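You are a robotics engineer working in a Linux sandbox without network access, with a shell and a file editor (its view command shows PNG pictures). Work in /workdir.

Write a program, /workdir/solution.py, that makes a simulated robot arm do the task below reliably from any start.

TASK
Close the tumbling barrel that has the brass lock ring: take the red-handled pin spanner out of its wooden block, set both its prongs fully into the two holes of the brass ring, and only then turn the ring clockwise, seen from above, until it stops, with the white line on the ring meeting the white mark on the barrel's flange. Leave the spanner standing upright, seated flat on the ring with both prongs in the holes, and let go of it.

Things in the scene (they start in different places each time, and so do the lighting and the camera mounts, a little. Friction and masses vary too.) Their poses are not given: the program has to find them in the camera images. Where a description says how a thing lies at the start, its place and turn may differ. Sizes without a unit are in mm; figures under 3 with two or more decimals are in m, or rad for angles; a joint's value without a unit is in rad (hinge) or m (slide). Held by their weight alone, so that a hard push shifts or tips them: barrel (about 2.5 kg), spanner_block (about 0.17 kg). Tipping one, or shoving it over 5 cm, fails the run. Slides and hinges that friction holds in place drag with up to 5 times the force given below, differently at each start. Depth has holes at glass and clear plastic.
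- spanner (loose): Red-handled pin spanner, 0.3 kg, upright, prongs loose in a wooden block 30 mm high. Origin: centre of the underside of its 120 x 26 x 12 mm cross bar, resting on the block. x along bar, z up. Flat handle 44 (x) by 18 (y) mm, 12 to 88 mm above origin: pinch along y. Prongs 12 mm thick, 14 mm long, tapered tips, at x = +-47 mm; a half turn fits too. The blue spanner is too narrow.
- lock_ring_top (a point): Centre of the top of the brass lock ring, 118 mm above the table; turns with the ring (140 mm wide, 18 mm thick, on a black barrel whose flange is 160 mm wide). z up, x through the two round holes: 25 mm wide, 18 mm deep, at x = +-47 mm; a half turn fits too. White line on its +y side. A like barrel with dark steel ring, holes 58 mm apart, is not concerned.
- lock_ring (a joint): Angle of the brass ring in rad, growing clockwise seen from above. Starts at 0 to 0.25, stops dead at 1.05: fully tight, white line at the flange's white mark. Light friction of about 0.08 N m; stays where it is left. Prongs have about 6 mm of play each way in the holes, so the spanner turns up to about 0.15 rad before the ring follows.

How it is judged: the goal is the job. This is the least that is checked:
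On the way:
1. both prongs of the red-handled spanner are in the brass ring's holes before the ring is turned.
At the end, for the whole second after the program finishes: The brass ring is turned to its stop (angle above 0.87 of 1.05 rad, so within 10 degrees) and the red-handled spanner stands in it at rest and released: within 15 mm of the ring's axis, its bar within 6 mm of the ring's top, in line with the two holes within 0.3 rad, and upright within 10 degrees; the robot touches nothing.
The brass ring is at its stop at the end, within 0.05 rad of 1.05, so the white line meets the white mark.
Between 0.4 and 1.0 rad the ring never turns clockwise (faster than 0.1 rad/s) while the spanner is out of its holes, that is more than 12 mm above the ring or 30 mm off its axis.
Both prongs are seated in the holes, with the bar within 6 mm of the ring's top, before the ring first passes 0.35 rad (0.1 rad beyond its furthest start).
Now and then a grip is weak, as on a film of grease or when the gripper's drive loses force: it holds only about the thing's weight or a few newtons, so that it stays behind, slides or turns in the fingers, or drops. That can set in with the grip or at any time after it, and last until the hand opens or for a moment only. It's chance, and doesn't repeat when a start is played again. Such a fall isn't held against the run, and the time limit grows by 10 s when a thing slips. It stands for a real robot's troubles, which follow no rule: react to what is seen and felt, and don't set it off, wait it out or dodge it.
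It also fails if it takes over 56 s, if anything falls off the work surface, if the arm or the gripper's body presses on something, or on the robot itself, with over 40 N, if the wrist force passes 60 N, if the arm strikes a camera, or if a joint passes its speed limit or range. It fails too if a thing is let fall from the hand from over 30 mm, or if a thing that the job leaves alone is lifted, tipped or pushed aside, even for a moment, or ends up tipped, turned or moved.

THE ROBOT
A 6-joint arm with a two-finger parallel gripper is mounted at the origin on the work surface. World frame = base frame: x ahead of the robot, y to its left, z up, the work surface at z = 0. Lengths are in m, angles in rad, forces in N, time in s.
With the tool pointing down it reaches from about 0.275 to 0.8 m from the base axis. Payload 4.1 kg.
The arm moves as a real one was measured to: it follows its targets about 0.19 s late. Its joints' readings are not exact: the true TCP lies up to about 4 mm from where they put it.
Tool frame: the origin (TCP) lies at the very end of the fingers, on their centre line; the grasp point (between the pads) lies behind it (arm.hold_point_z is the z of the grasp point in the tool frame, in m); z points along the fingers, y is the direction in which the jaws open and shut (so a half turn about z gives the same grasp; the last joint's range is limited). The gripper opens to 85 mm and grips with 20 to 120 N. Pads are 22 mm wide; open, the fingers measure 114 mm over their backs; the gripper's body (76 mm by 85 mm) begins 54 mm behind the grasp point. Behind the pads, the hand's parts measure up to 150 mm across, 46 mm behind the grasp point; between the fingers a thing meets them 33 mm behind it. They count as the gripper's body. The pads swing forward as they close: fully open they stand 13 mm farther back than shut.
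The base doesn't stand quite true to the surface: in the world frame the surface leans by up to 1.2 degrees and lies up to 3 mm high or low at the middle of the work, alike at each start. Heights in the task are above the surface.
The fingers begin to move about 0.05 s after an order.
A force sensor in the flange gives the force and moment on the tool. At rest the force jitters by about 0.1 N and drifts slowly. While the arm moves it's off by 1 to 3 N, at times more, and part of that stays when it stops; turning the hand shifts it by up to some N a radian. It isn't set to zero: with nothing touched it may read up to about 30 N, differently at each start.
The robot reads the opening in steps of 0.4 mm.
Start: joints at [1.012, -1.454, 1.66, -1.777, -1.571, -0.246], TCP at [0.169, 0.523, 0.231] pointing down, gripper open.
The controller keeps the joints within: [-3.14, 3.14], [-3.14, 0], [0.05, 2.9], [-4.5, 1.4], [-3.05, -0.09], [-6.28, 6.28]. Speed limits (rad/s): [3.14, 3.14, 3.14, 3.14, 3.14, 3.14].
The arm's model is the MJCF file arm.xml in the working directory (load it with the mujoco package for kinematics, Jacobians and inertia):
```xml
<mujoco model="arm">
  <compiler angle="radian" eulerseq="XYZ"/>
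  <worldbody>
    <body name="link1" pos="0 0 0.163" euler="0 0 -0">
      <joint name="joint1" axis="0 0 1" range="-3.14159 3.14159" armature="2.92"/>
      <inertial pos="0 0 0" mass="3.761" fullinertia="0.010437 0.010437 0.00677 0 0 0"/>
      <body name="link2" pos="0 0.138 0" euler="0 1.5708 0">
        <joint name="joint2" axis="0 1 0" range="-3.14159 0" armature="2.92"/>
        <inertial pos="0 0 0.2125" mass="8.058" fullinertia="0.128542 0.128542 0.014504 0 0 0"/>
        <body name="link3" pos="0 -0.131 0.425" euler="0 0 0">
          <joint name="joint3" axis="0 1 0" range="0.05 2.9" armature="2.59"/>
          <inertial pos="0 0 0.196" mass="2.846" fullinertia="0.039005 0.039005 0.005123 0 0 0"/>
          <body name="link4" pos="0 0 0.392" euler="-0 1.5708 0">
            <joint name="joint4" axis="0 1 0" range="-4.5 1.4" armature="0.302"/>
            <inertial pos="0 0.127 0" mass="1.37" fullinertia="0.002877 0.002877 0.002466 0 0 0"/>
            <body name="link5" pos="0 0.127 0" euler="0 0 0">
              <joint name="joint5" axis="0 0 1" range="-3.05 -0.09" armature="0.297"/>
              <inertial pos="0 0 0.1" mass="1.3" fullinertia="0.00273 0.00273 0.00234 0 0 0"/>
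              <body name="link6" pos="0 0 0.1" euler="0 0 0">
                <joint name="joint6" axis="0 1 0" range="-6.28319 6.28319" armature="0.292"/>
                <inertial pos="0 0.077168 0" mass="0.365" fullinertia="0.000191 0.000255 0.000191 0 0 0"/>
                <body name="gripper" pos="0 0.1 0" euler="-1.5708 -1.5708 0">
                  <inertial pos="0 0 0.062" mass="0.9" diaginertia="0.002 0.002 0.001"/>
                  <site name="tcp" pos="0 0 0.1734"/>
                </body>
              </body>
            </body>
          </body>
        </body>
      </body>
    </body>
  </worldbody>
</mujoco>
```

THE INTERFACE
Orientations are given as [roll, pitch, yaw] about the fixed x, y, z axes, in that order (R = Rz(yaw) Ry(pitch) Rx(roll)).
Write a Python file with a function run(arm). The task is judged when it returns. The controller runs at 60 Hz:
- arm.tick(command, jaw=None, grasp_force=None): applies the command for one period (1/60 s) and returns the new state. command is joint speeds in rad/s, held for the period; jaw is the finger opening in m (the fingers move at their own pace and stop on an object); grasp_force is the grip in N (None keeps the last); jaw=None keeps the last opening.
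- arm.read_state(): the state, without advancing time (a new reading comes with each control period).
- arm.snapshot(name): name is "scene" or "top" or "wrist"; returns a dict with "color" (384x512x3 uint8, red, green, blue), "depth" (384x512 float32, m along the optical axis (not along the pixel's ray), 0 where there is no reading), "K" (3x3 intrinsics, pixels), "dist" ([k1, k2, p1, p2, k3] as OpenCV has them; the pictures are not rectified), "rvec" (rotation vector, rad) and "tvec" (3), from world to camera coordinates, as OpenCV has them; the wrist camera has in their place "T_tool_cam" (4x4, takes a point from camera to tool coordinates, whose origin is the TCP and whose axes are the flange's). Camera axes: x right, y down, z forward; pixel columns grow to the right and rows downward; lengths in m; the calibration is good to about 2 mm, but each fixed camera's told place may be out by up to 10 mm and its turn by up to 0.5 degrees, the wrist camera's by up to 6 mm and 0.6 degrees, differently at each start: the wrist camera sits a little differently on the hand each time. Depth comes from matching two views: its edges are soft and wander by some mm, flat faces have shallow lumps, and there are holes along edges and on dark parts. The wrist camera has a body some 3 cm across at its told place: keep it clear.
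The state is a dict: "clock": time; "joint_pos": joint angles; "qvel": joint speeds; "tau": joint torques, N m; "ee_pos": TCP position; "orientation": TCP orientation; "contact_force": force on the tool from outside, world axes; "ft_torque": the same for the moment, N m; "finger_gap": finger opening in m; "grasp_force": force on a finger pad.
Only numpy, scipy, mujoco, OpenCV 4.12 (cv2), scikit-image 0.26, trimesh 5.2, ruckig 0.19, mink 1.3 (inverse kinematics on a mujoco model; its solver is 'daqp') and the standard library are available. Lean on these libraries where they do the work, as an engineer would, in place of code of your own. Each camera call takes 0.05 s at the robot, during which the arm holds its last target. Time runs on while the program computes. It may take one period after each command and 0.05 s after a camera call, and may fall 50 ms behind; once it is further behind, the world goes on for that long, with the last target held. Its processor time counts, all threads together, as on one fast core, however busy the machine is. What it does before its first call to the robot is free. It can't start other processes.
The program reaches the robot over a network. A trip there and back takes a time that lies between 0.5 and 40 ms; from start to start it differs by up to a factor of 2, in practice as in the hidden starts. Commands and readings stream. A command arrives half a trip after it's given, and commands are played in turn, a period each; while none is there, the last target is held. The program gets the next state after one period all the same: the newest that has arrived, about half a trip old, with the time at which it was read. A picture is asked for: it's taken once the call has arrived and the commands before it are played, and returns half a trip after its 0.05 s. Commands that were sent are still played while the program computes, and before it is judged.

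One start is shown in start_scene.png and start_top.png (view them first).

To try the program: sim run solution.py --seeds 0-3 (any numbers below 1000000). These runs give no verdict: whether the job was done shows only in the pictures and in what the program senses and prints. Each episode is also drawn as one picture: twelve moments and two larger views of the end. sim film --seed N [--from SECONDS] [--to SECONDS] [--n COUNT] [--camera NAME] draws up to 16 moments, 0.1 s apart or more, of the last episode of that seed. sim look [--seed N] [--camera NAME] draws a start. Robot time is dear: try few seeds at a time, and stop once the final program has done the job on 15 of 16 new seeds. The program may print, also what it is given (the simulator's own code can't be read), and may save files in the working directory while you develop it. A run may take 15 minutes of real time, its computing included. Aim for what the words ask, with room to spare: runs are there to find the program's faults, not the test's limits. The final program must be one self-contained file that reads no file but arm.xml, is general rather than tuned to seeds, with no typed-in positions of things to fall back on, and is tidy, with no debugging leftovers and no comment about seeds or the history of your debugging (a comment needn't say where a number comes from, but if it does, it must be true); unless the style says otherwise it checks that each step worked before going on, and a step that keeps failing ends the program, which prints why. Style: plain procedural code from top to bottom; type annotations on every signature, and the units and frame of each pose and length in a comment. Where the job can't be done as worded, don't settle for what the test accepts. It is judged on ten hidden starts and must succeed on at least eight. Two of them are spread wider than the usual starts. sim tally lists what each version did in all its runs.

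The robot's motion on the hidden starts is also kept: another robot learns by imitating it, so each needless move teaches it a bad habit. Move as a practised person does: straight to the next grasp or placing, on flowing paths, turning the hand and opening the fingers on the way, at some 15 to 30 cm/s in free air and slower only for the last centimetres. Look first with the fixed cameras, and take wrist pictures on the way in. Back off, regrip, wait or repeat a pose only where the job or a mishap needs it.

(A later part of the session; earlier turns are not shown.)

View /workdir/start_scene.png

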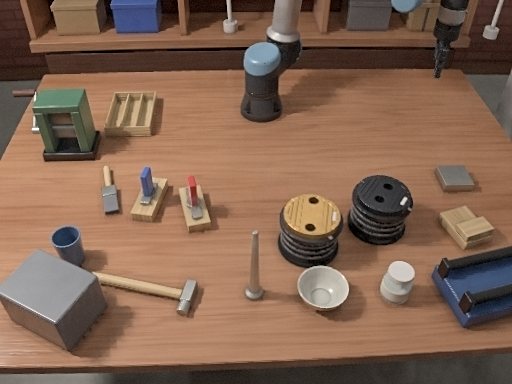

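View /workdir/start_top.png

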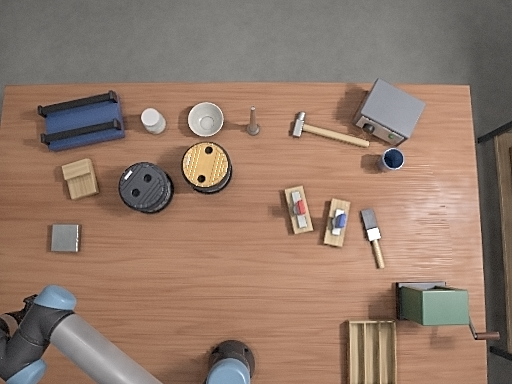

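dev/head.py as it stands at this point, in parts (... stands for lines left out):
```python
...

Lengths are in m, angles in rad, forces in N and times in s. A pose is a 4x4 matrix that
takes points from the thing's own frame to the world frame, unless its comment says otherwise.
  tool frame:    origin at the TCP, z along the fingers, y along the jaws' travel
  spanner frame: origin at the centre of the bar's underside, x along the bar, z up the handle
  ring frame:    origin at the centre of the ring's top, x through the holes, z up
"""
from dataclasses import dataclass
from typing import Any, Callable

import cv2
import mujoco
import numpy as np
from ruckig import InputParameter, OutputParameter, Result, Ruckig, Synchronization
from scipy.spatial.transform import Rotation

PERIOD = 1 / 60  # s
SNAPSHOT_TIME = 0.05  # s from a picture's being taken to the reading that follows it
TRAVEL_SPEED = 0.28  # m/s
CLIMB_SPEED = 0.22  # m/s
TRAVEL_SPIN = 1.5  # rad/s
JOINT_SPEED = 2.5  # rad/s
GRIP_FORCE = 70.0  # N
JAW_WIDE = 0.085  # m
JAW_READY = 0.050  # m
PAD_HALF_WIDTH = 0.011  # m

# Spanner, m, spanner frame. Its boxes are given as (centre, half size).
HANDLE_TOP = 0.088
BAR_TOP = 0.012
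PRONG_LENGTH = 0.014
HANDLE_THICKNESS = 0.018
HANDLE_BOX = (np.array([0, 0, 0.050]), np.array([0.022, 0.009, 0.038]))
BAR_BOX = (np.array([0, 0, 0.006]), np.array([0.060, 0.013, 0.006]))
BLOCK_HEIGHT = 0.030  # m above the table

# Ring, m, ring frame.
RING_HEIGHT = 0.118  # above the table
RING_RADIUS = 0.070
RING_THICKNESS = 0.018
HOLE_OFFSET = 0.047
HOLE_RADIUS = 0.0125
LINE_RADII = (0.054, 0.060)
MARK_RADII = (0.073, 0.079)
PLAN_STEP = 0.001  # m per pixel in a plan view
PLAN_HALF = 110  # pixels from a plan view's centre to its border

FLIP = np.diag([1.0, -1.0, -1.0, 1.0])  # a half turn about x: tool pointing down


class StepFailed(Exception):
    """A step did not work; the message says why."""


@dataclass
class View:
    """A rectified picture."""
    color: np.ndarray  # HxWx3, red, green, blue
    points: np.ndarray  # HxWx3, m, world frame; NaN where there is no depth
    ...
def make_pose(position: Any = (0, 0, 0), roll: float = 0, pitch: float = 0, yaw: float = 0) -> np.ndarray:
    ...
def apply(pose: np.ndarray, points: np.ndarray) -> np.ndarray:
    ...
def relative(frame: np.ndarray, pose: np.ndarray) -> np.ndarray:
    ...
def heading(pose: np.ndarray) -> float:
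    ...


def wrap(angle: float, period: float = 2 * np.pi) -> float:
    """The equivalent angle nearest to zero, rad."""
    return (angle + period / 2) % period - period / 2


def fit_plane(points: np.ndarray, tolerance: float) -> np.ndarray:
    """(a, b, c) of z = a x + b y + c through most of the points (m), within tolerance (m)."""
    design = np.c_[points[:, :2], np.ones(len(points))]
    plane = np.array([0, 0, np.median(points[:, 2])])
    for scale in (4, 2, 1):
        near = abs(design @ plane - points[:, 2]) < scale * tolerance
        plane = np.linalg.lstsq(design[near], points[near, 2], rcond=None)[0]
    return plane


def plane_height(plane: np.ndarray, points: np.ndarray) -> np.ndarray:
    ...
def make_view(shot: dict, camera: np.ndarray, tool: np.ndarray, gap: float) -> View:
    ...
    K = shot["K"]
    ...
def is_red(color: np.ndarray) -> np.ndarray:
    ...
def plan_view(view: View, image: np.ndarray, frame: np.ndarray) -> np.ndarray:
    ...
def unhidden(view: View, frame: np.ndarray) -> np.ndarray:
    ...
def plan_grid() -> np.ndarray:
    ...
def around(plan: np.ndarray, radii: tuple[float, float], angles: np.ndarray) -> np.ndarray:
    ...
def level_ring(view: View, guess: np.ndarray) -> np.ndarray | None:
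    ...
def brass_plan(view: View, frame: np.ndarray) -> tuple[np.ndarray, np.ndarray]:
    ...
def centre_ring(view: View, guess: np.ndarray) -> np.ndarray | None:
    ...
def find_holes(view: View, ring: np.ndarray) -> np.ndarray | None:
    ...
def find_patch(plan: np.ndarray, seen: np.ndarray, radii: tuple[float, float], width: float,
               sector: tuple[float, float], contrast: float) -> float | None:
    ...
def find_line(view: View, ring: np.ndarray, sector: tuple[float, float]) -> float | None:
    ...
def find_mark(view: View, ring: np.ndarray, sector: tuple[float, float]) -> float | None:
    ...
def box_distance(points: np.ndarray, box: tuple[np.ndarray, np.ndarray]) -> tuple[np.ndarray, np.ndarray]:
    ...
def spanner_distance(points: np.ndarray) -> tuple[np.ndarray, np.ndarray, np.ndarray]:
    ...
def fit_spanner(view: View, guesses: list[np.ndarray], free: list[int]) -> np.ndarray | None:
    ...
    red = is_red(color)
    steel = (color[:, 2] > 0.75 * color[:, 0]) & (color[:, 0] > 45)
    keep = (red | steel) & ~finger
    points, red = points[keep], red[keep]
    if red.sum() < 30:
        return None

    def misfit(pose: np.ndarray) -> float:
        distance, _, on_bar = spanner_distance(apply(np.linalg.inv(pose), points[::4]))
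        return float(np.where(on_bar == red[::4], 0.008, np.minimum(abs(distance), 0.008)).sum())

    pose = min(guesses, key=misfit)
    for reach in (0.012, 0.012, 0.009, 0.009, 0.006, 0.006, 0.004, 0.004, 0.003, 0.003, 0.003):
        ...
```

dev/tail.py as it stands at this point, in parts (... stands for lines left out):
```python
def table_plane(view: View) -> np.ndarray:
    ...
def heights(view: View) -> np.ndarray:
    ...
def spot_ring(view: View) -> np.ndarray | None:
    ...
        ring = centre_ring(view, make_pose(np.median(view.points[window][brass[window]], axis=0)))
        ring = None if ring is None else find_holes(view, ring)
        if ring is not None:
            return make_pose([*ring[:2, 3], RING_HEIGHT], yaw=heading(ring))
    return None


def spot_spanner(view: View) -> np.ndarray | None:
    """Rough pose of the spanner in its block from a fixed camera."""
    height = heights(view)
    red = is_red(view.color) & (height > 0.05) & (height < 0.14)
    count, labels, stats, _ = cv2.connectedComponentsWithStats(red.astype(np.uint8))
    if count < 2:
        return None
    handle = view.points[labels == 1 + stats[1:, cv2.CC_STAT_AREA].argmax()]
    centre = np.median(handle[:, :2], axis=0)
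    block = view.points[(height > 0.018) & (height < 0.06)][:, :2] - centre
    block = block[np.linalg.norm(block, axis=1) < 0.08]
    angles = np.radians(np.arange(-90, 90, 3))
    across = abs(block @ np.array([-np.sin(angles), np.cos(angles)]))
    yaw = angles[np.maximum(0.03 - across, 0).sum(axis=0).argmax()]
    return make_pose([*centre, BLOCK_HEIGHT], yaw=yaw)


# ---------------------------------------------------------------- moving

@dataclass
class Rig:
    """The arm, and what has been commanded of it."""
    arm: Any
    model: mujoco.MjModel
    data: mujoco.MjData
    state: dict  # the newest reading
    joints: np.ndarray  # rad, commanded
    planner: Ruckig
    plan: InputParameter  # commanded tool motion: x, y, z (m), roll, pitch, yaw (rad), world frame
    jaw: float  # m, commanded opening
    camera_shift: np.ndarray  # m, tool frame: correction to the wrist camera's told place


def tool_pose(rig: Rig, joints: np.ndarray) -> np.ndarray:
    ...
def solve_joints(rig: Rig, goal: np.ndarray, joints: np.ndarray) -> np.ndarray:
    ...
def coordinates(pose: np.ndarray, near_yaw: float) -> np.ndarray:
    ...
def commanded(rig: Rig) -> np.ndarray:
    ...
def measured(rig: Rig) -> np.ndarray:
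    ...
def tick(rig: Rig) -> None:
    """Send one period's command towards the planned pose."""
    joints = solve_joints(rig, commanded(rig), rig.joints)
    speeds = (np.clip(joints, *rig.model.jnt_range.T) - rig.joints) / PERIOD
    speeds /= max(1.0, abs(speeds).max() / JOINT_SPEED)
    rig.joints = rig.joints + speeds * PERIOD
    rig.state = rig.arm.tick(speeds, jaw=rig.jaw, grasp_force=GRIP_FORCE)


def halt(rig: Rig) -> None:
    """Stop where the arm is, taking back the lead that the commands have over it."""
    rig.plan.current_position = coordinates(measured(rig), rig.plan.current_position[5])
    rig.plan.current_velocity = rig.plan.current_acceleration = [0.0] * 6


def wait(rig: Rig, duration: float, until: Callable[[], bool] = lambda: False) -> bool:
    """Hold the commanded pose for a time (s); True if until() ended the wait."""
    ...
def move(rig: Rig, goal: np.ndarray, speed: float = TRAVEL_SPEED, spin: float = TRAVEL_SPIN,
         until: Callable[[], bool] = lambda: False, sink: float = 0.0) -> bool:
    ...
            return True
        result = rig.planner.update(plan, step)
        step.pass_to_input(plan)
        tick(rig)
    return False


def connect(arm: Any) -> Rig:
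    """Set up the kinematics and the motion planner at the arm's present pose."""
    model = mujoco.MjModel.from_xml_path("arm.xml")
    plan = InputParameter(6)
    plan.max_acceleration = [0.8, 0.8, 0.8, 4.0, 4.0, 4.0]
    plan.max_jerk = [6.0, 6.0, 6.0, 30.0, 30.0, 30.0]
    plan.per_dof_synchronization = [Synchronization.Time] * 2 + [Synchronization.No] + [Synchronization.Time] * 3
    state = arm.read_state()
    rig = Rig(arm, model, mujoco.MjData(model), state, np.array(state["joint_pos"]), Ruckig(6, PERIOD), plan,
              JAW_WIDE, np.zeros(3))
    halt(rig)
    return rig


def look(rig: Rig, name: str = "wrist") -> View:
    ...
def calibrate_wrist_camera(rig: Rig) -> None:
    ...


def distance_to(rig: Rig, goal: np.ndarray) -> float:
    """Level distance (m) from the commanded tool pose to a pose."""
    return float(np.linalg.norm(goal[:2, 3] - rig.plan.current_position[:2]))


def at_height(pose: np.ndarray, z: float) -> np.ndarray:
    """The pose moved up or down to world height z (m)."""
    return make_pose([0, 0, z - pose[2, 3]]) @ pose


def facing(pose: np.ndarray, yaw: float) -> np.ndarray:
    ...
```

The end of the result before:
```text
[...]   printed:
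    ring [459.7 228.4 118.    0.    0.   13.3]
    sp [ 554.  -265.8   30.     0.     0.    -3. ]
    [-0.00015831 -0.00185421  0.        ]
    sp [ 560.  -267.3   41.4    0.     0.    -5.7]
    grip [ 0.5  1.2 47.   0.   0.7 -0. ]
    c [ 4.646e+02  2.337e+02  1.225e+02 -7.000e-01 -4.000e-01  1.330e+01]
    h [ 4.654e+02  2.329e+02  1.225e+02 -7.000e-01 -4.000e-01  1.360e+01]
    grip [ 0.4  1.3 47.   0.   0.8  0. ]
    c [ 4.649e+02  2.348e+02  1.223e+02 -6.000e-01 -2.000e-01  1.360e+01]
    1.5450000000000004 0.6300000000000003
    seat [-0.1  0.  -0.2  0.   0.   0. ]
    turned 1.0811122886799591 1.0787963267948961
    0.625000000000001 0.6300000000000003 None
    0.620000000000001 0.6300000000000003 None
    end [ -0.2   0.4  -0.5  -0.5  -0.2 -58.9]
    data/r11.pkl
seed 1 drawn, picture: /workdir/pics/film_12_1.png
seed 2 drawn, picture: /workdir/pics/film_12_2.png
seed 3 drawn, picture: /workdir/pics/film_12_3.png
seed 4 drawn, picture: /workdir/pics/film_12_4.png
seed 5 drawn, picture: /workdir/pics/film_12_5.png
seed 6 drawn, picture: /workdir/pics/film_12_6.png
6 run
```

```bash
cd /workdir; cat > dev/plot.py <<'E'
import pickle,sys,cv2,numpy as np
rows=[]
for f in sys.argv[2:]:
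    pics,log=pickle.load(open(f'data/r{f}.pkl','rb'))
    S=[l[0] for l in log];t=np.array([s['clock'] for s in S]);t0=max(0,t[-1]-float(sys.argv[1]))
    im=np.full((300,1800,3),255,np.uint8);X=((t-t0)/(t[-1]-t0)*1790).astype(int)
    k=np.searchsorted(t,t0)
    F=np.array([s['contact_force'] for s in S]);F-=F[k];M=np.array([s['ft_torque'][2] for s in S]);M-=M[k]
    for y in range(0,300,50):cv2.line(im,(0,y),(1800,y),(210,210,210))
    for tt in range(int(t0)+1,int(t[-1])+1):
        x=int((tt-t0)/(t[-1]-t0)*1790);cv2.line(im,(x,0),(x,300),(210,210,210));cv2.putText(im,str(tt),(x,295),0,.4,(0,0,0))
    yaw=np.unwrap([s['orientation'][2] for s in S])
    for v,c in ((M*250,(0,0,255)),(F[:,2]*10,(255,0,0)),(np.hypot(F[:,0],F[:,1])*10,(0,160,0)),((yaw-yaw[-1])*150,(0,0,0)),(np.array([s['finger_gap'] for s in S])*4000,(200,0,200)),(np.array([s['grasp_force'] for s in S])*2,(0,170,220)),(np.array([s['ee_pos'][2] for s in S])*1000,(200,200,0))):
        cv2.polylines(im,[np.c_[X,250-v].astype(np.int32)],False,c)
    cv2.putText(im,f+' red Mz .2/div, blue Fz 5/div, green Fxy, mag gap, yellow grip, cyan z',(5,15),0,.5,(0,0,0));rows.append(im)
cv2.imwrite('m.png',np.vstack(rows))
E
python dev/plot.py 6.5 6 7 8 9 10 11
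```

View /workdir/m.png

View /workdir/pics/film_12_5.png

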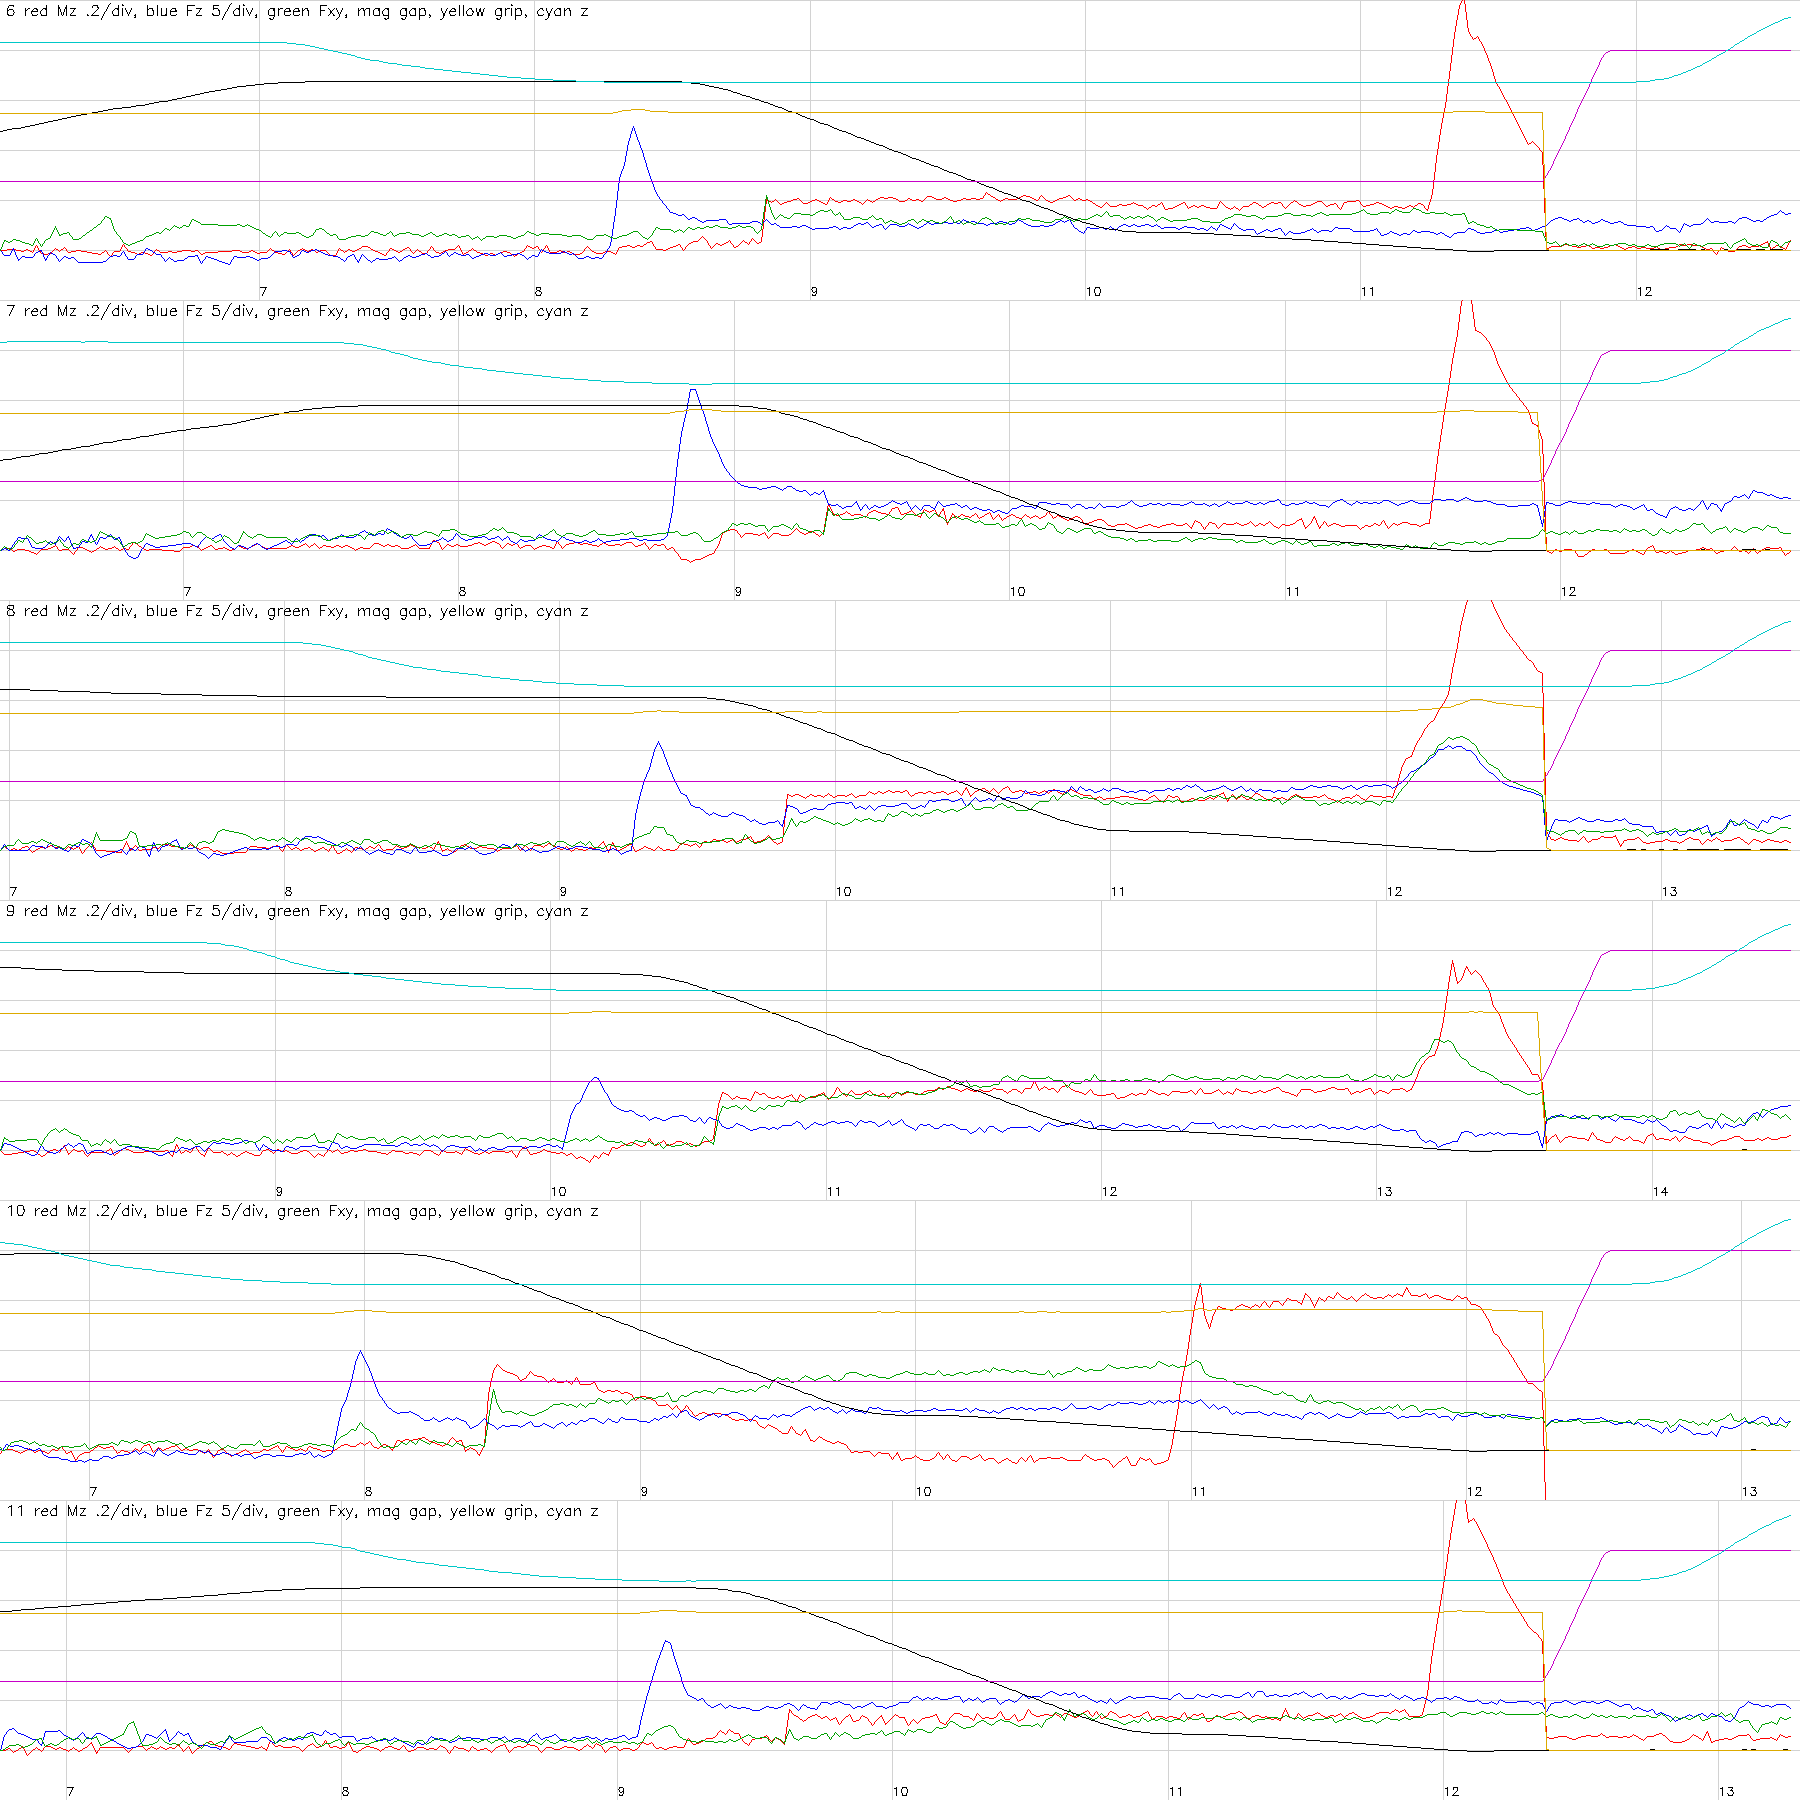

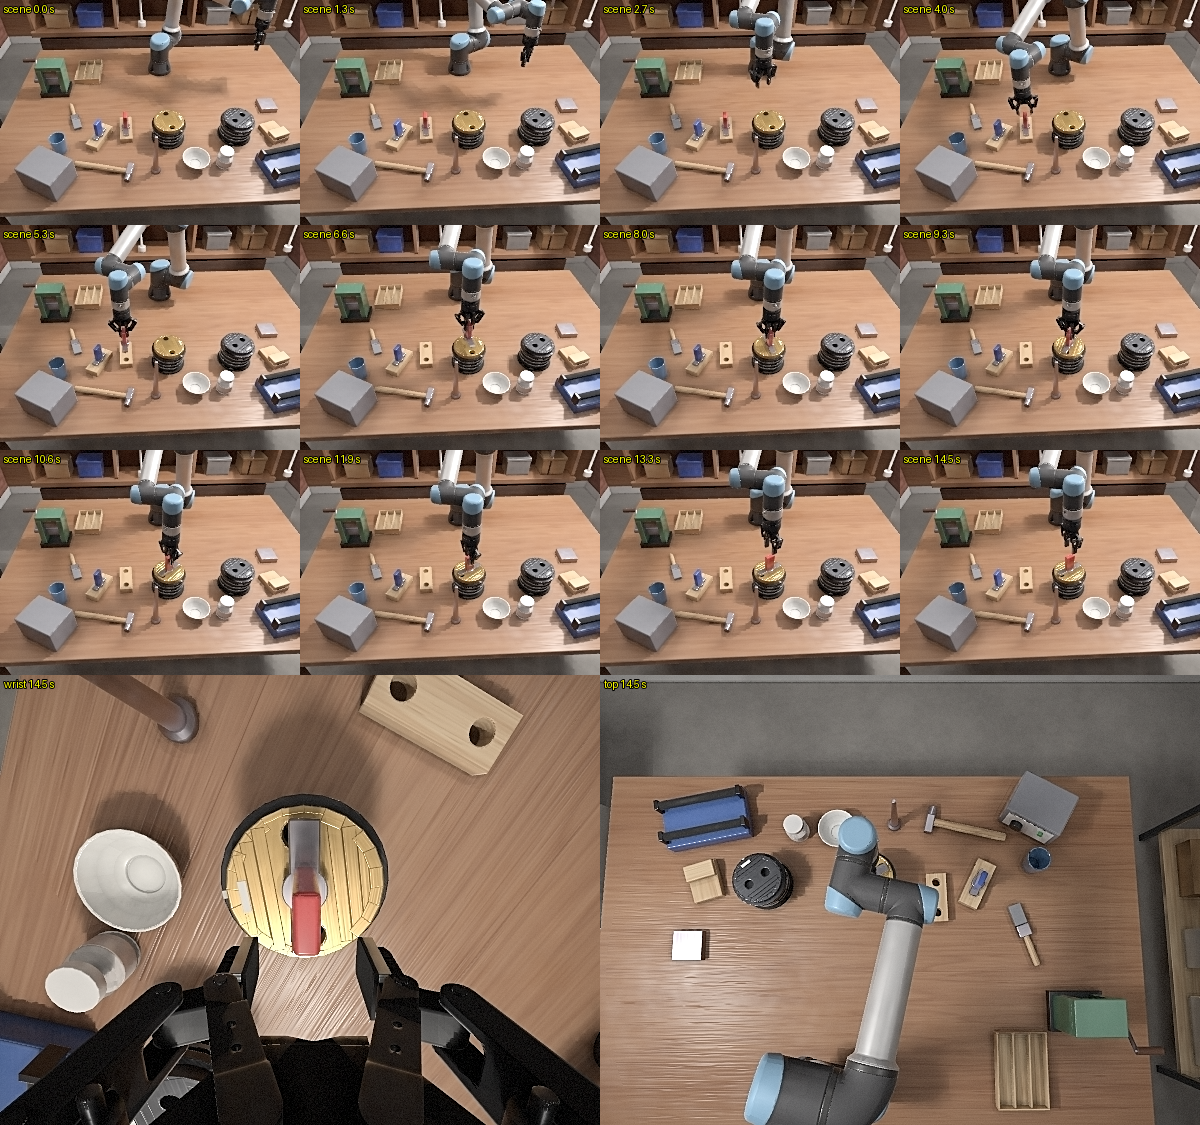

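```bash
cd /workdir; python - <<'E'
s=open('dev/head.py').read()
a=s.index('PERIOD = '); b=s.index('# Spanner, m')
s=s[:a]+'''PERIOD = 1 / 60  # s
SNAPSHOT_TIME = 0.05  # s from a picture's being taken to the reading that follows it
TRAVEL_SPEED = 0.28  # m/s
CLIMB_SPEED = 0.22  # m/s
TRAVEL_SPIN = 1.3  # rad/s
JOINT_SPEED = 2.5  # rad/s
GRIP_FORCE = 70.0  # N
JAW_WIDE = 0.085  # m
JAW_ROOM = 0.028  # m that the jaws open beyond the width of the handle
PAD_HALF_WIDTH = 0.011  # m
CLEARANCE = 0.040  # m kept above the barrels and spanners while travelling
TOUCH_FORCE = 4.0  # N
ATTEMPTS = 6

# Balls that cover the hand, the wrist and the wrist camera: x, y, z, radius, m, tool frame.
HAND_BALLS = np.array([
    [0, 0.041, -0.018, 0.013], [0, -0.041, -0.018, 0.013], [0, 0.046, -0.040, 0.016], [0, -0.046, -0.040, 0.016],
    [0, 0.054, -0.068, 0.022], [0, -0.054, -0.068, 0.022], [0, 0, -0.110, 0.046], [0, 0, -0.160, 0.046],
    [0, 0, -0.215, 0.050], [0, 0, -0.273, 0.060], [0.079, 0, -0.143, 0.026]])

'''+s[b:]
s=s.replace("HANDLE_THICKNESS = 0.018\n","GRIP_HEIGHT = 0.046  # of the TCP, when the handle is held from above\n")
s=s.replace("PLAN_STEP =","PLAY = 0.138  # rad that the spanner turns from the middle of the holes before the ring follows\nLEAST_TURN = 0.80  # rad from the ring's start to its stop\nPLAN_STEP =",1)
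s=s.replace("from dataclasses","from collections import deque\nfrom dataclasses")
s=s.replace('''class StepFailed(Exception):
    """A step did not work; the message says why."""
''','''class Mishap(Exception):
    """A step went wrong, but the hand may be opened and the spanner taken up anew."""


class GiveUp(Exception):
    """The job cannot go on; the message says why."""
''')
s=s.replace('''points[::4]))
        return float(np.where(on_bar == red[::4],''','''points[sample]))
        return float(np.where(on_bar == red[sample],''')
s=s.replace('''    def misfit(''','''    sample = np.s_[::1 + len(points) // 300]

    def misfit(''')
open('dev/head.py','w').write(s)

s=open('dev/tail.py').read()
s=s.replace('''def spot_spanner(view''','''def spot_handle(view: View) -> np.ndarray | None:
    """Points (m, world frame) of the largest red patch on the work surface."""
    red = is_red(view.color) & (abs(view.points[..., 2] - 0.12) < 0.13) & (view.points[..., 0] < 0.9)
    count, labels, stats, _ = cv2.connectedComponentsWithStats(red.astype(np.uint8))
    if count < 2 or stats[1:, cv2.CC_STAT_AREA].max() < 20:
        return None
    return view.points[labels == 1 + stats[1:, cv2.CC_STAT_AREA].argmax()]


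def fit_loose_spanner(view: View) -> np.ndarray | None:
    """The spanner's pose in a wrist view, whether it stands, lies flat or lies on its edge."""
    handle = spot_handle(view)
    if handle is None:
        return None
    middle = np.median(handle, axis=0)
    # Each way of resting is a turn about the point of the handle that is then seen from above.
    rests = [make_pose() @ make_pose([0, 0, -0.085]), make_pose(roll=np.pi / 2) @ make_pose([0, -0.009, -0.052]),
             make_pose(pitch=1.15) @ make_pose([0.022, 0, -0.055])]
    guesses = [make_pose(middle, yaw=yaw) @ rest for rest in rests for yaw in np.radians(np.arange(0, 360, 15))]
    pose = fit_spanner(view, guesses, ALL_WAYS)
    return None if pose is None else fit_spanner(view, [pose], ALL_WAYS)


def spot_spanner(view''')
s=s.replace('''    camera_shift: np.ndarray  # m, tool frame: correction to the wrist camera's told place
''','''    camera_shift: np.ndarray  # m, tool frame: correction to the wrist camera's told place
    loads: deque  # recent upward force (N) and moment about the vertical (N m) on the tool
    holding: bool = False
''')
s=s.replace("JAW_WIDE, np.zeros(3))","JAW_WIDE, np.zeros(3), deque(maxlen=24))")
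s=s.replace('''    rig.state = rig.arm.tick(speeds, jaw=rig.jaw, grasp_force=GRIP_FORCE)
''','''    rig.state = rig.arm.tick(speeds, jaw=rig.jaw, grasp_force=GRIP_FORCE)
    rig.loads.append((rig.state["contact_force"][2], rig.state["ft_torque"][2]))
    if rig.holding and rig.state["finger_gap"] < HANDLE_BOX[1][1]:
        raise Mishap("the spanner slipped out of the fingers")


def load_rise(rig: Rig) -> np.ndarray:
    """Recent growth of the upward force (N) and the moment about the vertical (N m); free of slow drift."""
    loads = np.array(rig.loads)
    return loads[-2:].mean(axis=0) - np.median(loads[:12], axis=0)
''')
s=s.replace('''def connect(arm''','''def touch_down(rig: Rig, goal: np.ndarray, lead: float, beyond: float) -> bool:
    """Lower the tool to a pose, slowly from lead (m) above it to beyond (m) below it; True on a touch."""
    def touched() -> bool:
        return load_rise(rig)[0] > TOUCH_FORCE

    felt = (move(rig, raised(goal, lead), speed=0.12, sink=0.022, until=touched)
            or move(rig, raised(goal, 0.002), speed=0.022, sink=0.01, until=touched)
            or move(rig, raised(goal, -beyond), speed=0.01, until=touched)
            or wait(rig, 0.25, until=touched))
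    halt(rig)
    return felt


def joints_for(rig: Rig, goal: np.ndarray) -> np.ndarray | None:
    """Joint angles (rad) at a tool pose; None unless the arm gets there with room to spare."""
    start = np.array(rig.plan.current_position)
    joints = rig.joints
    for place in np.linspace(start, coordinates(goal, start[5]), 12):
        joints = solve_joints(rig, make_pose(place[:3], *place[3:]) @ FLIP, joints)
    low, high = rig.model.jnt_range.T
    arrived = np.allclose(tool_pose(rig, joints), goal, atol=0.002)
    wrist = rig.data.body("link4").xpos
    roomy = np.all((joints > low + 0.15) & (joints < high - 0.15)) and np.hypot(*wrist[:2]) > 0.22 and wrist[2] > 0.16
    return joints if arrived and roomy else None


def connect(arm''')
a=s.index('\n\ndef at_height')
geo=s[a:]; s=s[:a]
open('dev/tail.py','w').write(s)
h=open('dev/head.py').read()
geo=geo.replace('''def at_height''','''def raised(pose: np.ndarray, height: float) -> np.ndarray:
    """The pose moved up by a height (m)."""
    return make_pose([0, 0, height]) @ pose


def at_height''').replace("return make_pose([0, 0, z - pose[2, 3]]) @ pose","return raised(pose, z - pose[2, 3])")
geo+='''

def lean(pose: np.ndarray) -> float:
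    """Angle (rad) between a pose's z axis and its parent's."""
    return float(np.arccos(np.clip(pose[2, 2], -1, 1)))
'''
h=h.replace('\n\ndef fit_plane',geo+'\n\ndef fit_plane')
h=h.replace("FLIP = ","ALL_WAYS = [0, 1, 2, 3, 4, 5]  # shifts along, then turns about, the spanner's x, y and z\nFLIP = ",1)
open('dev/head.py','w').write(h)
E
cat > dev/task.py <<'E'


# ---------------------------------------------------------------- the job

@dataclass
class Job:
    """What is known of the things."""
    ring: np.ndarray  # pose, as last seen before turning
    spanner: np.ndarray  # pose, as last seen standing or lying
    grip: np.ndarray  # pose of the tool in the spanner frame
    stop: float  # rad, world frame: direction of the white line at the stop, or the least turn that may reach it
    mark_seen: bool = False


def top_grip() -> np.ndarray:
    """Pose of the tool in the spanner frame for pinching the flat of the handle from above."""
    return make_pose([0, 0, GRIP_HEIGHT]) @ FLIP


def pinch_axis(grip: np.ndarray) -> int:
    """The spanner axis (0: x, 1: y) along which the jaws close; grip is the tool's pose in the spanner frame."""
    return int(abs(grip[:2, 1]).argmax())


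def pinch_width(grip: np.ndarray) -> float:
    """Width (m) of the handle between the jaws; grip is the tool's pose in the spanner frame."""
    return 2 * HANDLE_BOX[1][pinch_axis(grip)]


def is_from_above(grip: np.ndarray) -> bool:
    """Whether a tool pose in the spanner frame is close to the grip from above, as turning needs."""
    return np.linalg.norm(grip[:3, 3] - top_grip()[:3, 3]) < 0.012 and lean(grip @ FLIP) < 0.08


def is_seated(ring: np.ndarray, spanner: np.ndarray) -> bool:
    """Whether the spanner stands flat on the ring, which it can only do with both prongs in the holes."""
    seat = relative(ring, spanner)
    return np.hypot(*seat[:2, 3]) < 0.012 and abs(seat[2, 3]) < 0.004 and lean(seat) < 0.12


def survey(rig: Rig) -> Job:
    """Find the brass ring and the red spanner with the fixed cameras."""
    ring = spanner = None
    for name in ("top", "scene", "top"):
        view = look(rig, name)
        ring = spot_ring(view) if ring is None else ring
        spanner = spot_spanner(view) if spanner is None else spanner
        if ring is not None and spanner is not None:
            return Job(ring, facing(spanner, heading(ring)), top_grip(), heading(ring) + np.pi / 2 - LEAST_TURN)
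    raise GiveUp(f"the fixed cameras show no {'brass ring' if ring is None else 'red spanner'}")


def approach_block(rig: Rig, job: Job) -> None:
    """Travel to the spanner in its block, and find it exactly with the wrist camera on the way in."""
    rig.jaw = pinch_width(job.grip) + JAW_ROOM
    over = at_height(job.spanner @ job.grip, RING_HEIGHT + CLEARANCE + 0.005)
    move(rig, raised(over, 0.04), until=lambda: distance_to(rig, over) < 0.12)
    move(rig, over, until=lambda: distance_to(rig, over) < 0.02)
    shifts = np.linspace(-0.024, 0.024, 5)
    guesses = [job.spanner @ make_pose([x, y, 0]) for x in shifts for y in shifts]
    spanner = fit_spanner(look(rig), guesses, [0, 1, 2, 5])
    if spanner is None:
        raise Mishap("the wrist camera did not find the spanner in its block")
    job.spanner = spanner


def headroom(obstacles: np.ndarray, tool: np.ndarray) -> float:
    """Least height (m) of the hand at a tool pose over the obstacle points (m, world frame) beneath it."""
    least = np.inf
    for centre, radius in zip(apply(tool, HAND_BALLS[:, :3]), HAND_BALLS[:, 3]):
        aside = np.sum((obstacles[:, :2] - centre[:2]) ** 2, axis=1)
        beneath = aside < radius ** 2
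        room = centre[2] - np.sqrt(radius ** 2 - aside[beneath]) - obstacles[beneath, 2]
        if len(room) > 3:
            least = min(least, np.partition(room, 3)[3])
    return least


def slanted_grip(rig: Rig, view: View, spanner: np.ndarray) -> np.ndarray:
    """Tool pose in the frame of a fallen spanner, slanted so that the hand can also hold it upright."""
    points = view.points[::2, ::2].reshape(-1, 3)
    points = points[np.isfinite(points[:, 2]) & (points[:, 2] < view.tool[2, 3] - 0.02)]
    obstacles = points[spanner_distance(apply(np.linalg.inv(spanner), points))[0] > 0.008]
    side = int(abs(spanner[2, :2]).argmax())  # the spanner axis that points up or down
    up = np.eye(3)[side] * np.sign(spanner[2, side])
    for camera_side in (1, -1):
        for slant in np.radians([60, 52, 68, 45]):  # between the fingers and the handle
            for along in (0.055, 0.066, 0.044):  # m up the handle
                z = -np.cos(slant) * np.eye(3)[2] - np.sin(slant) * up
                x = camera_side * (np.sin(slant) * np.eye(3)[2] - np.cos(slant) * up)
                grip = np.eye(4)
                grip[:3, :3] = np.c_[x, np.cross(z, x), z]
                grip[:3, 3] = [0, 0, along] - 0.003 * up
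                if headroom(obstacles, spanner @ grip) > 0 and joints_for(rig, spanner @ grip) is not None:
                    return grip
    raise GiveUp("the spanner fell where the hand has no room to take it")


def search(rig: Rig) -> tuple[View, np.ndarray]:
    """Look for the spanner from higher up; the wrist view that shows it, and its pose."""
    here = commanded(rig)
    lookout = make_pose([*here[:2, 3], 0.27], yaw=heading(here)) @ FLIP
    move(rig, at_height(here, 0.27), until=lambda: commanded(rig)[2, 3] > 0.24)
    for _ in range(3):
        move(rig, lookout)
        wait(rig, 0.2)
        view = look(rig)
        spanner = fit_loose_spanner(view)
        if spanner is not None and distance_to(rig, spanner) < 0.08:
            return view, spanner
        handle = spot_handle(view)
        for name in ("scene", "top"):
            handle = spot_handle(look(rig, name)) if handle is None else handle
        if handle is not None:
            lookout = lookout.copy()
            lookout[:2, 3] = np.median(handle[:, :2], axis=0)
        else:
            lookout = lookout @ make_pose(yaw=np.pi / 2)
        if joints_for(rig, lookout) is None:
            raise GiveUp("the spanner fell out of reach")
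    raise GiveUp("the spanner is nowhere to be seen")


def approach_again(rig: Rig, job: Job) -> None:
    """After a mishap: open the hand, find the spanner, choose a grip and bring the hand above it."""
    halt(rig)
    release(rig, job)
    wait(rig, 1.0, until=lambda: rig.state["finger_gap"] > rig.jaw - 0.003)
    view = look(rig)
    spanner = fit_spanner(view, [job.spanner @ make_pose(yaw=yaw) for yaw in np.linspace(-1.5, 1.5, 11)], ALL_WAYS)
    in_line = (spanner is not None and lean(spanner) < 0.12 and lean(view.tool @ FLIP) < 0.3
               and distance_to(rig, spanner) < 0.015)
    if not in_line:
        view, spanner = search(rig)
    if lean(spanner) < 0.6:
        job.spanner, job.grip = facing(spanner, heading(view.tool)), top_grip()
    else:
        job.spanner, job.grip = spanner, slanted_grip(rig, view, spanner)
    if lean(spanner) < 0.1:
        job.spanner = make_pose(spanner[:3, 3], yaw=heading(job.spanner))
    rig.jaw = pinch_width(job.grip) + JAW_ROOM
    if not in_line:
        goal = job.spanner @ job.grip
        move(rig, at_height(goal, max(goal[2, 3] + 0.06, RING_HEIGHT + CLEARANCE + 0.03)))


def grasp(rig: Rig, job: Job) -> None:
    """Go down around the handle and close on it."""
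    goal = job.spanner @ job.grip
    if lean(job.spanner) < 0.6:
        move(rig, goal, speed=0.18)
    elif touch_down(rig, goal, lead=0.010, beyond=0.002):
        move(rig, raised(commanded(rig), 0.005))  # room for the pads to swing forward
    rig.jaw = 0.0
    firm = wait(rig, 0.8, until=lambda: rig.state["grasp_force"] > 0.6 * GRIP_FORCE)
    wait(rig, 0.05)
    if abs(rig.state["finger_gap"] - pinch_width(job.grip)) > 0.004:
        raise Mishap("the fingers did not close flat on the handle")
    if not firm:
        raise Mishap("the grip did not become firm")
    rig.holding = True


def release(rig: Rig, job: Job) -> None:
    """Open the fingers until they are free of the handle."""
    rig.holding = False
    rig.jaw = pinch_width(job.grip) + JAW_ROOM
    wait(rig, 1.0, until=lambda: rig.state["finger_gap"] > pinch_width(job.grip) + 0.004)


def update_grip(view: View, job: Job) -> float:
    """Measure how the spanner sits in the fingers; how far (m) its bar has moved since last time."""
    expected = view.tool @ np.linalg.inv(job.grip)
    pads = view.tool @ make_pose([0, 0, -0.015])
    guesses = [make_pose([0, 0, -slide]) @ pads @ make_pose(pitch=swing) @ relative(pads, expected)
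               for swing in (0, 0.25, -0.25, 0.5, -0.5, 0.8, -0.8) for slide in (0, 0.012, 0.024, 0.036)]
    spanner = fit_spanner(view, guesses, [0, 1, 2, 4] if lean(job.grip @ FLIP) < 0.6 else ALL_WAYS)
    if spanner is None:
        return 0.0
    job.grip = relative(spanner, view.tool)
    return float(np.linalg.norm(spanner[:3, 3] - expected[:3, 3]))


def update_ring(view: View, job: Job) -> bool:
    """Measure the ring's pose and the mark in a wrist view; False if the ring is not in it."""
    ring = level_ring(view, job.ring)
    ring = None if ring is None else centre_ring(view, ring)
    if ring is None:
        return False
    by_holes = find_holes(view, ring)
    job.ring = ring if by_holes is None else facing(by_holes, heading(ring))
    mark = find_mark(view, job.ring, (np.pi / 2 - 1.12, np.pi / 2 - LEAST_TURN + 0.07))
    if mark is not None:
        job.stop, job.mark_seen = heading(job.ring) + mark, True
    return True


def carry_height(job: Job) -> float:
    """World z (m) of the TCP at which the prongs pass well above the barrels and the other spanner."""
    return job.ring[2, 3] + CLEARANCE + PRONG_LENGTH + job.grip[2, 3]


def lift(rig: Rig, job: Job) -> None:
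    """Draw the spanner straight up; if it slides in the fingers, stand it back where it was."""
    start = commanded(rig)
    standing = lean(job.spanner) < 0.1
    up = at_height(start, max(carry_height(job), start[2, 3] + 0.05) + (0 if standing else 0.035))
    move(rig, up, until=lambda: measured(rig)[2, 3] > start[2, 3] + 0.015)
    if update_grip(look(rig), job) > 0.007 and standing:
        halt(rig)
        wait(rig, 0.2)
        update_grip(look(rig), job)
        touch_down(rig, job.spanner @ job.grip, lead=0.006, beyond=0.003)
        raise Mishap("the spanner slid in the fingers as it was lifted")
    move(rig, up, until=lambda: commanded(rig)[2, 3] > up[2, 3] - 0.04)


def choose_half_turn(rig: Rig, job: Job) -> float:
    """0 or pi: the turn (rad) of the seated spanner in the ring frame that suits the arm."""
    if lean(job.grip @ FLIP) < 0.6:
        return 0.0
    options = [(joints[4], yaw) for yaw in (0.0, np.pi)
               if (joints := joints_for(rig, job.ring @ make_pose(yaw=yaw) @ job.grip)) is not None]
    if not options:
        raise GiveUp("the arm cannot reach the ring with the spanner held this way")
    return max(options)[1]  # the hand points away from the forearm


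def carry_and_seat(rig: Rig, job: Job) -> None:
    """Take the spanner to the ring, looking on the way in, and lower its prongs into the holes."""
    half_turn = make_pose(yaw=choose_half_turn(rig, job))

    def seat() -> np.ndarray:
        return job.ring @ half_turn @ job.grip

    def fly(within: float) -> None:
        over = at_height(seat(), carry_height(job))
        goal = coordinates(over, rig.plan.current_position[5])
        move(rig, over, until=lambda: (distance_to(rig, over) < within and commanded(rig)[2, 3] > over[2, 3] - 0.02
                                       and abs(goal[3:] - rig.plan.current_position[3:]).max() < 8 * within))

    fly(0.08)
    view = look(rig)
    update_grip(view, job)
    update_ring(view, job)
    for _ in range(4):
        fly(0.003)
        view = look(rig)
        update_grip(view, job)
        if not update_ring(view, job) or distance_to(rig, seat()) > 0.012:
            continue
        job.spanner = job.ring @ half_turn
        touch_down(rig, seat(), lead=PRONG_LENGTH + 0.003, beyond=0.004)
        view = look(rig)
        update_grip(view, job)
        if is_seated(job.ring, view.tool @ np.linalg.inv(job.grip)):
            return
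        print("The prongs are not fully in the holes; lifting to try again.")
    raise GiveUp("the prongs would not go into the holes")


def shortfall(view: View, job: Job) -> float | None:
    """Angle (rad) that the white line has still to turn; None if it is not in view near the stop."""
    stop = wrap(job.stop - heading(job.ring))
    line = find_line(view, job.ring, (stop - 0.6, stop + 0.6))
    return None if line is None else line - stop


def turn_ring(rig: Rig, job: Job) -> None:
    """Turn the seated spanner clockwise about the ring's axis until the stop is felt and the line is at the mark."""
    start = commanded(rig)
    bar = start @ np.linalg.inv(job.grip)
    to_stop = wrap(heading(bar) - (job.stop - np.pi / 2 - PLAY) - 0.6, np.pi) + 0.6  # rad, clockwise
    furthest = to_stop + (0.12 if job.mark_seen else 0.37)
    end = job.ring @ make_pose(yaw=-furthest) @ relative(job.ring, start)

    def turned(tool: np.ndarray) -> float:
        return wrap(heading(start) - heading(tool))

    def blocked(rise: float) -> bool:
        if rig.state["finger_gap"] > pinch_width(job.grip) + 0.003:
            raise Mishap("the handle twisted the fingers open")
        return load_rise(rig)[1] > (rise if turned(measured(rig)) > to_stop - 0.12 else 0.6)

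    move(rig, end, spin=0.8, until=lambda: blocked(0.6) or turned(commanded(rig)) > to_stop - 0.22)
    # Taking up the play a second time must not pass for the stop, so a second push is firmer.
    for rise in (0.2, 0.5):
        felt = move(rig, end, spin=0.14, until=lambda: blocked(rise)) or wait(rig, 0.3, until=lambda: blocked(rise))
        halt(rig)
        left = shortfall(look(rig), job)
        if felt if left is None else left < 0.035:
            return
    raise Mishap("the ring did not reach its stop")


def let_go(rig: Rig, job: Job) -> None:
    """Release the spanner, rise clear of it and check the result."""
    release(rig, job)
    job.spanner = measured(rig) @ np.linalg.inv(job.grip)
    move(rig, raised(commanded(rig), HANDLE_TOP - GRIP_HEIGHT + 0.03))
    for _ in range(2):
        view = look(rig)
        spanner = fit_spanner(view, [job.spanner], ALL_WAYS)
        left = shortfall(view, job)
        if spanner is not None and is_seated(job.ring, spanner) and (left is None or left < 0.045):
            return
    raise Mishap("after letting go, the spanner is not seated or the line is short of the mark")


def close_barrel(rig: Rig) -> None:
    """Do the job, taking the spanner up anew after each mishap."""
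    job = survey(rig)
    calibrate_wrist_camera(rig)
    for attempt in range(ATTEMPTS):
        try:
            if attempt == 0:
                approach_block(rig, job)
            else:
                approach_again(rig, job)
            grasp(rig, job)
            if not is_seated(job.ring, job.spanner):
                lift(rig, job)
                carry_and_seat(rig, job)
                if not is_from_above(job.grip):
                    raise Mishap("the spanner is seated, but not held as turning needs")
            turn_ring(rig, job)
            let_go(rig, job)
            return
        except Mishap as mishap:
            print(f"At {rig.state['clock']:.1f} s {mishap}.")
    raise GiveUp(f"{ATTEMPTS} attempts went wrong")


def run(arm: Any) -> None:
    """Entry point."""
    rig = connect(arm)
    try:
        close_barrel(rig)
        print("Done: the ring is at its stop and the spanner stands in it.")
    except GiveUp as reason:
        print(f"Stopped: {reason}.")
E
cat > dev/rec.py <<'E'


def P(n, T):
    print(n, None if T is None else ' '.join('%.1f' % v for v in np.r_[T[:3,3]*1000,Rotation.from_matrix(T[:3,:3]).as_euler('xyz',degrees=True)]))
_ug, _sf, _is, _fl, _ur = update_grip, shortfall, is_seated, fit_loose_spanner, update_ring
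def update_grip(v, j):
    r = _ug(v, j)
    if r == 0 or r > .003: P('  grip moved %.1f' % (r*1000), j.grip @ FLIP)
    return r
def update_ring(v, j):
    r = _ur(v, j)
    if not r or VERBOSE: P('  ring %s %s' % (r, j.mark_seen), j.ring)
    return r
def shortfall(v, j):
    r = _sf(v, j); print('  short', r and round(r, 3), j.mark_seen); return r
def is_seated(r, s):
    a = _is(r, s)
    if np.hypot(*relative(r, s)[:2, 3]) < .1: P('  seat %s' % a, relative(r, s))
    return a
def fit_loose_spanner(v):
    r = _fl(v); P('  loose', r); return r
VERBOSE = False
def inject(s, jaw, force): return jaw, force
_run = run
def run(arm):
    import pickle, os, traceback, random
    class Rec:
        log = []; pics = []; mem = {}
        def tick(s, c, jaw=None, grasp_force=None):
            if s.log: jaw, grasp_force = inject(s, jaw, grasp_force)
            st = arm.tick(c, jaw=jaw, grasp_force=grasp_force); s.log.append((st, np.array(c), jaw)); return st
        def read_state(s): return arm.read_state()
        def snapshot(s, n):
            a = arm.read_state(); im = arm.snapshot(n); s.pics.append((n, im, a, arm.read_state())); return im
    r = Rec()
    try: _run(r)
    except Exception: print(traceback.format_exc())
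    n = f'data/r{len(os.listdir("data"))}_{os.getpid()%100}.pkl'; print(n)
    pickle.dump((r.pics, r.log), open(n, 'wb'))
E
cat > dev/b.sh <<'E'
cat dev/head.py dev/tail.py dev/task.py > solution.py; cat solution.py dev/rec.py > dev/try.py
E
sh dev/b.sh; sim run dev/try.py --seeds 5-14 | grep -v drawn
```

```text
seed 5: stopped at 5.28 s: the force at the wrist passed 60 N (5.28 s)
  peaks (forces smoothed over 0.04 s; joint_speed as a share of its limit): {'wrist_N': 61.84, 'joint_speed': 0.66}
seed 6: stopped at 5.71 s: the force at the wrist passed 60 N (5.71 s)
  peaks (forces smoothed over 0.04 s; joint_speed as a share of its limit): {'wrist_N': 62.12, 'joint_speed': 0.66}
seed 7: stopped at 5.61 s: the force at the wrist passed 60 N (5.61 s, 0.05 s of it while the program computed)
  peaks (forces smoothed over 0.04 s; joint_speed as a share of its limit): {'wrist_N': 82.65, 'joint_speed': 0.72}
seed 8: ran (14.11 s)
  peaks (forces smoothed over 0.04 s; joint_speed as a share of its limit): {'wrist_N': 10.17, 'joint_speed': 0.26}
  printed:
      seat True 0.3 -0.7 -0.1 0.0 -0.2 0.0
      short 0.025 True
      short 0.02 True
      seat True -0.2 1.1 -1.0 -0.6 0.5 -65.8
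    Done: the ring is at its stop and the spanner stands in it.
    data/r12_38.pkl
seed 9: stopped at 5.78 s: the force at the wrist passed 60 N (5.78 s)
  peaks (forces smoothed over 0.04 s; joint_speed as a share of its limit): {'wrist_N': 83.36, 'joint_speed': 0.66}
  printed:
      grip moved 4.5 5.2 0.8 46.8 -0.0 1.1 0.0
seed 10: ran (14.97 s, 0.06 s of it while the program computed)
  peaks (forces smoothed over 0.04 s; joint_speed as a share of its limit): {'wrist_N': 12.43, 'joint_speed': 0.27}
  printed:
      seat True 0.1 -0.3 -0.3 -0.0 -0.2 -0.0
      short -0.01 True
      short -0.035 True
      seat True 1.2 0.9 -1.1 1.3 -0.1 -56.6
    Done: the ring is at its stop and the spanner stands in it.
    data/r13_94.pkl
seed 11: stopped at 5.13 s: the force at the wrist passed 60 N (5.13 s)
  peaks (forces smoothed over 0.04 s; joint_speed as a share of its limit): {'wrist_N': 77.34, 'joint_speed': 0.38}
seed 12: ran (13.07 s, 0.05 s of it while the program computed)
  peaks (forces smoothed over 0.04 s; joint_speed as a share of its limit): {'wrist_N': 11.43, 'joint_speed': 0.25}
  printed:
      seat True 0.1 -0.7 0.4 -0.0 0.1 -0.0
      short 0.005 True
      short -0.01 True
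      seat True 0.1 -0.1 -0.1 0.8 0.2 -55.3
    Done: the ring is at its stop and the spanner stands in it.
    data/r14_79.pkl
seed 13: stopped at 4.76 s: the force at the wrist passed 60 N (4.76 s)
  peaks (forces smoothed over 0.04 s; joint_speed as a share of its limit): {'wrist_N': 62.32, 'joint_speed': 0.5}
  printed:
      grip moved 3.5 0.8 1.7 49.0 -0.0 1.8 -0.0
seed 14: ran (12.93 s, 0.05 s of it while the program computed)
  peaks (forces smoothed over 0.04 s; joint_speed as a share of its limit): {'wrist_N': 13.8, 'joint_speed': 0.25}
  printed:
      seat True -0.1 -0.0 -0.5 -0.0 0.1 0.0
      short 0.005 True
      short -0.025 True
      seat True 0.2 -0.2 -0.6 0.7 -0.1 -62.6
    Done: the ring is at its stop and the spanner stands in it.
    data/r15_23.pkl
10 run
```

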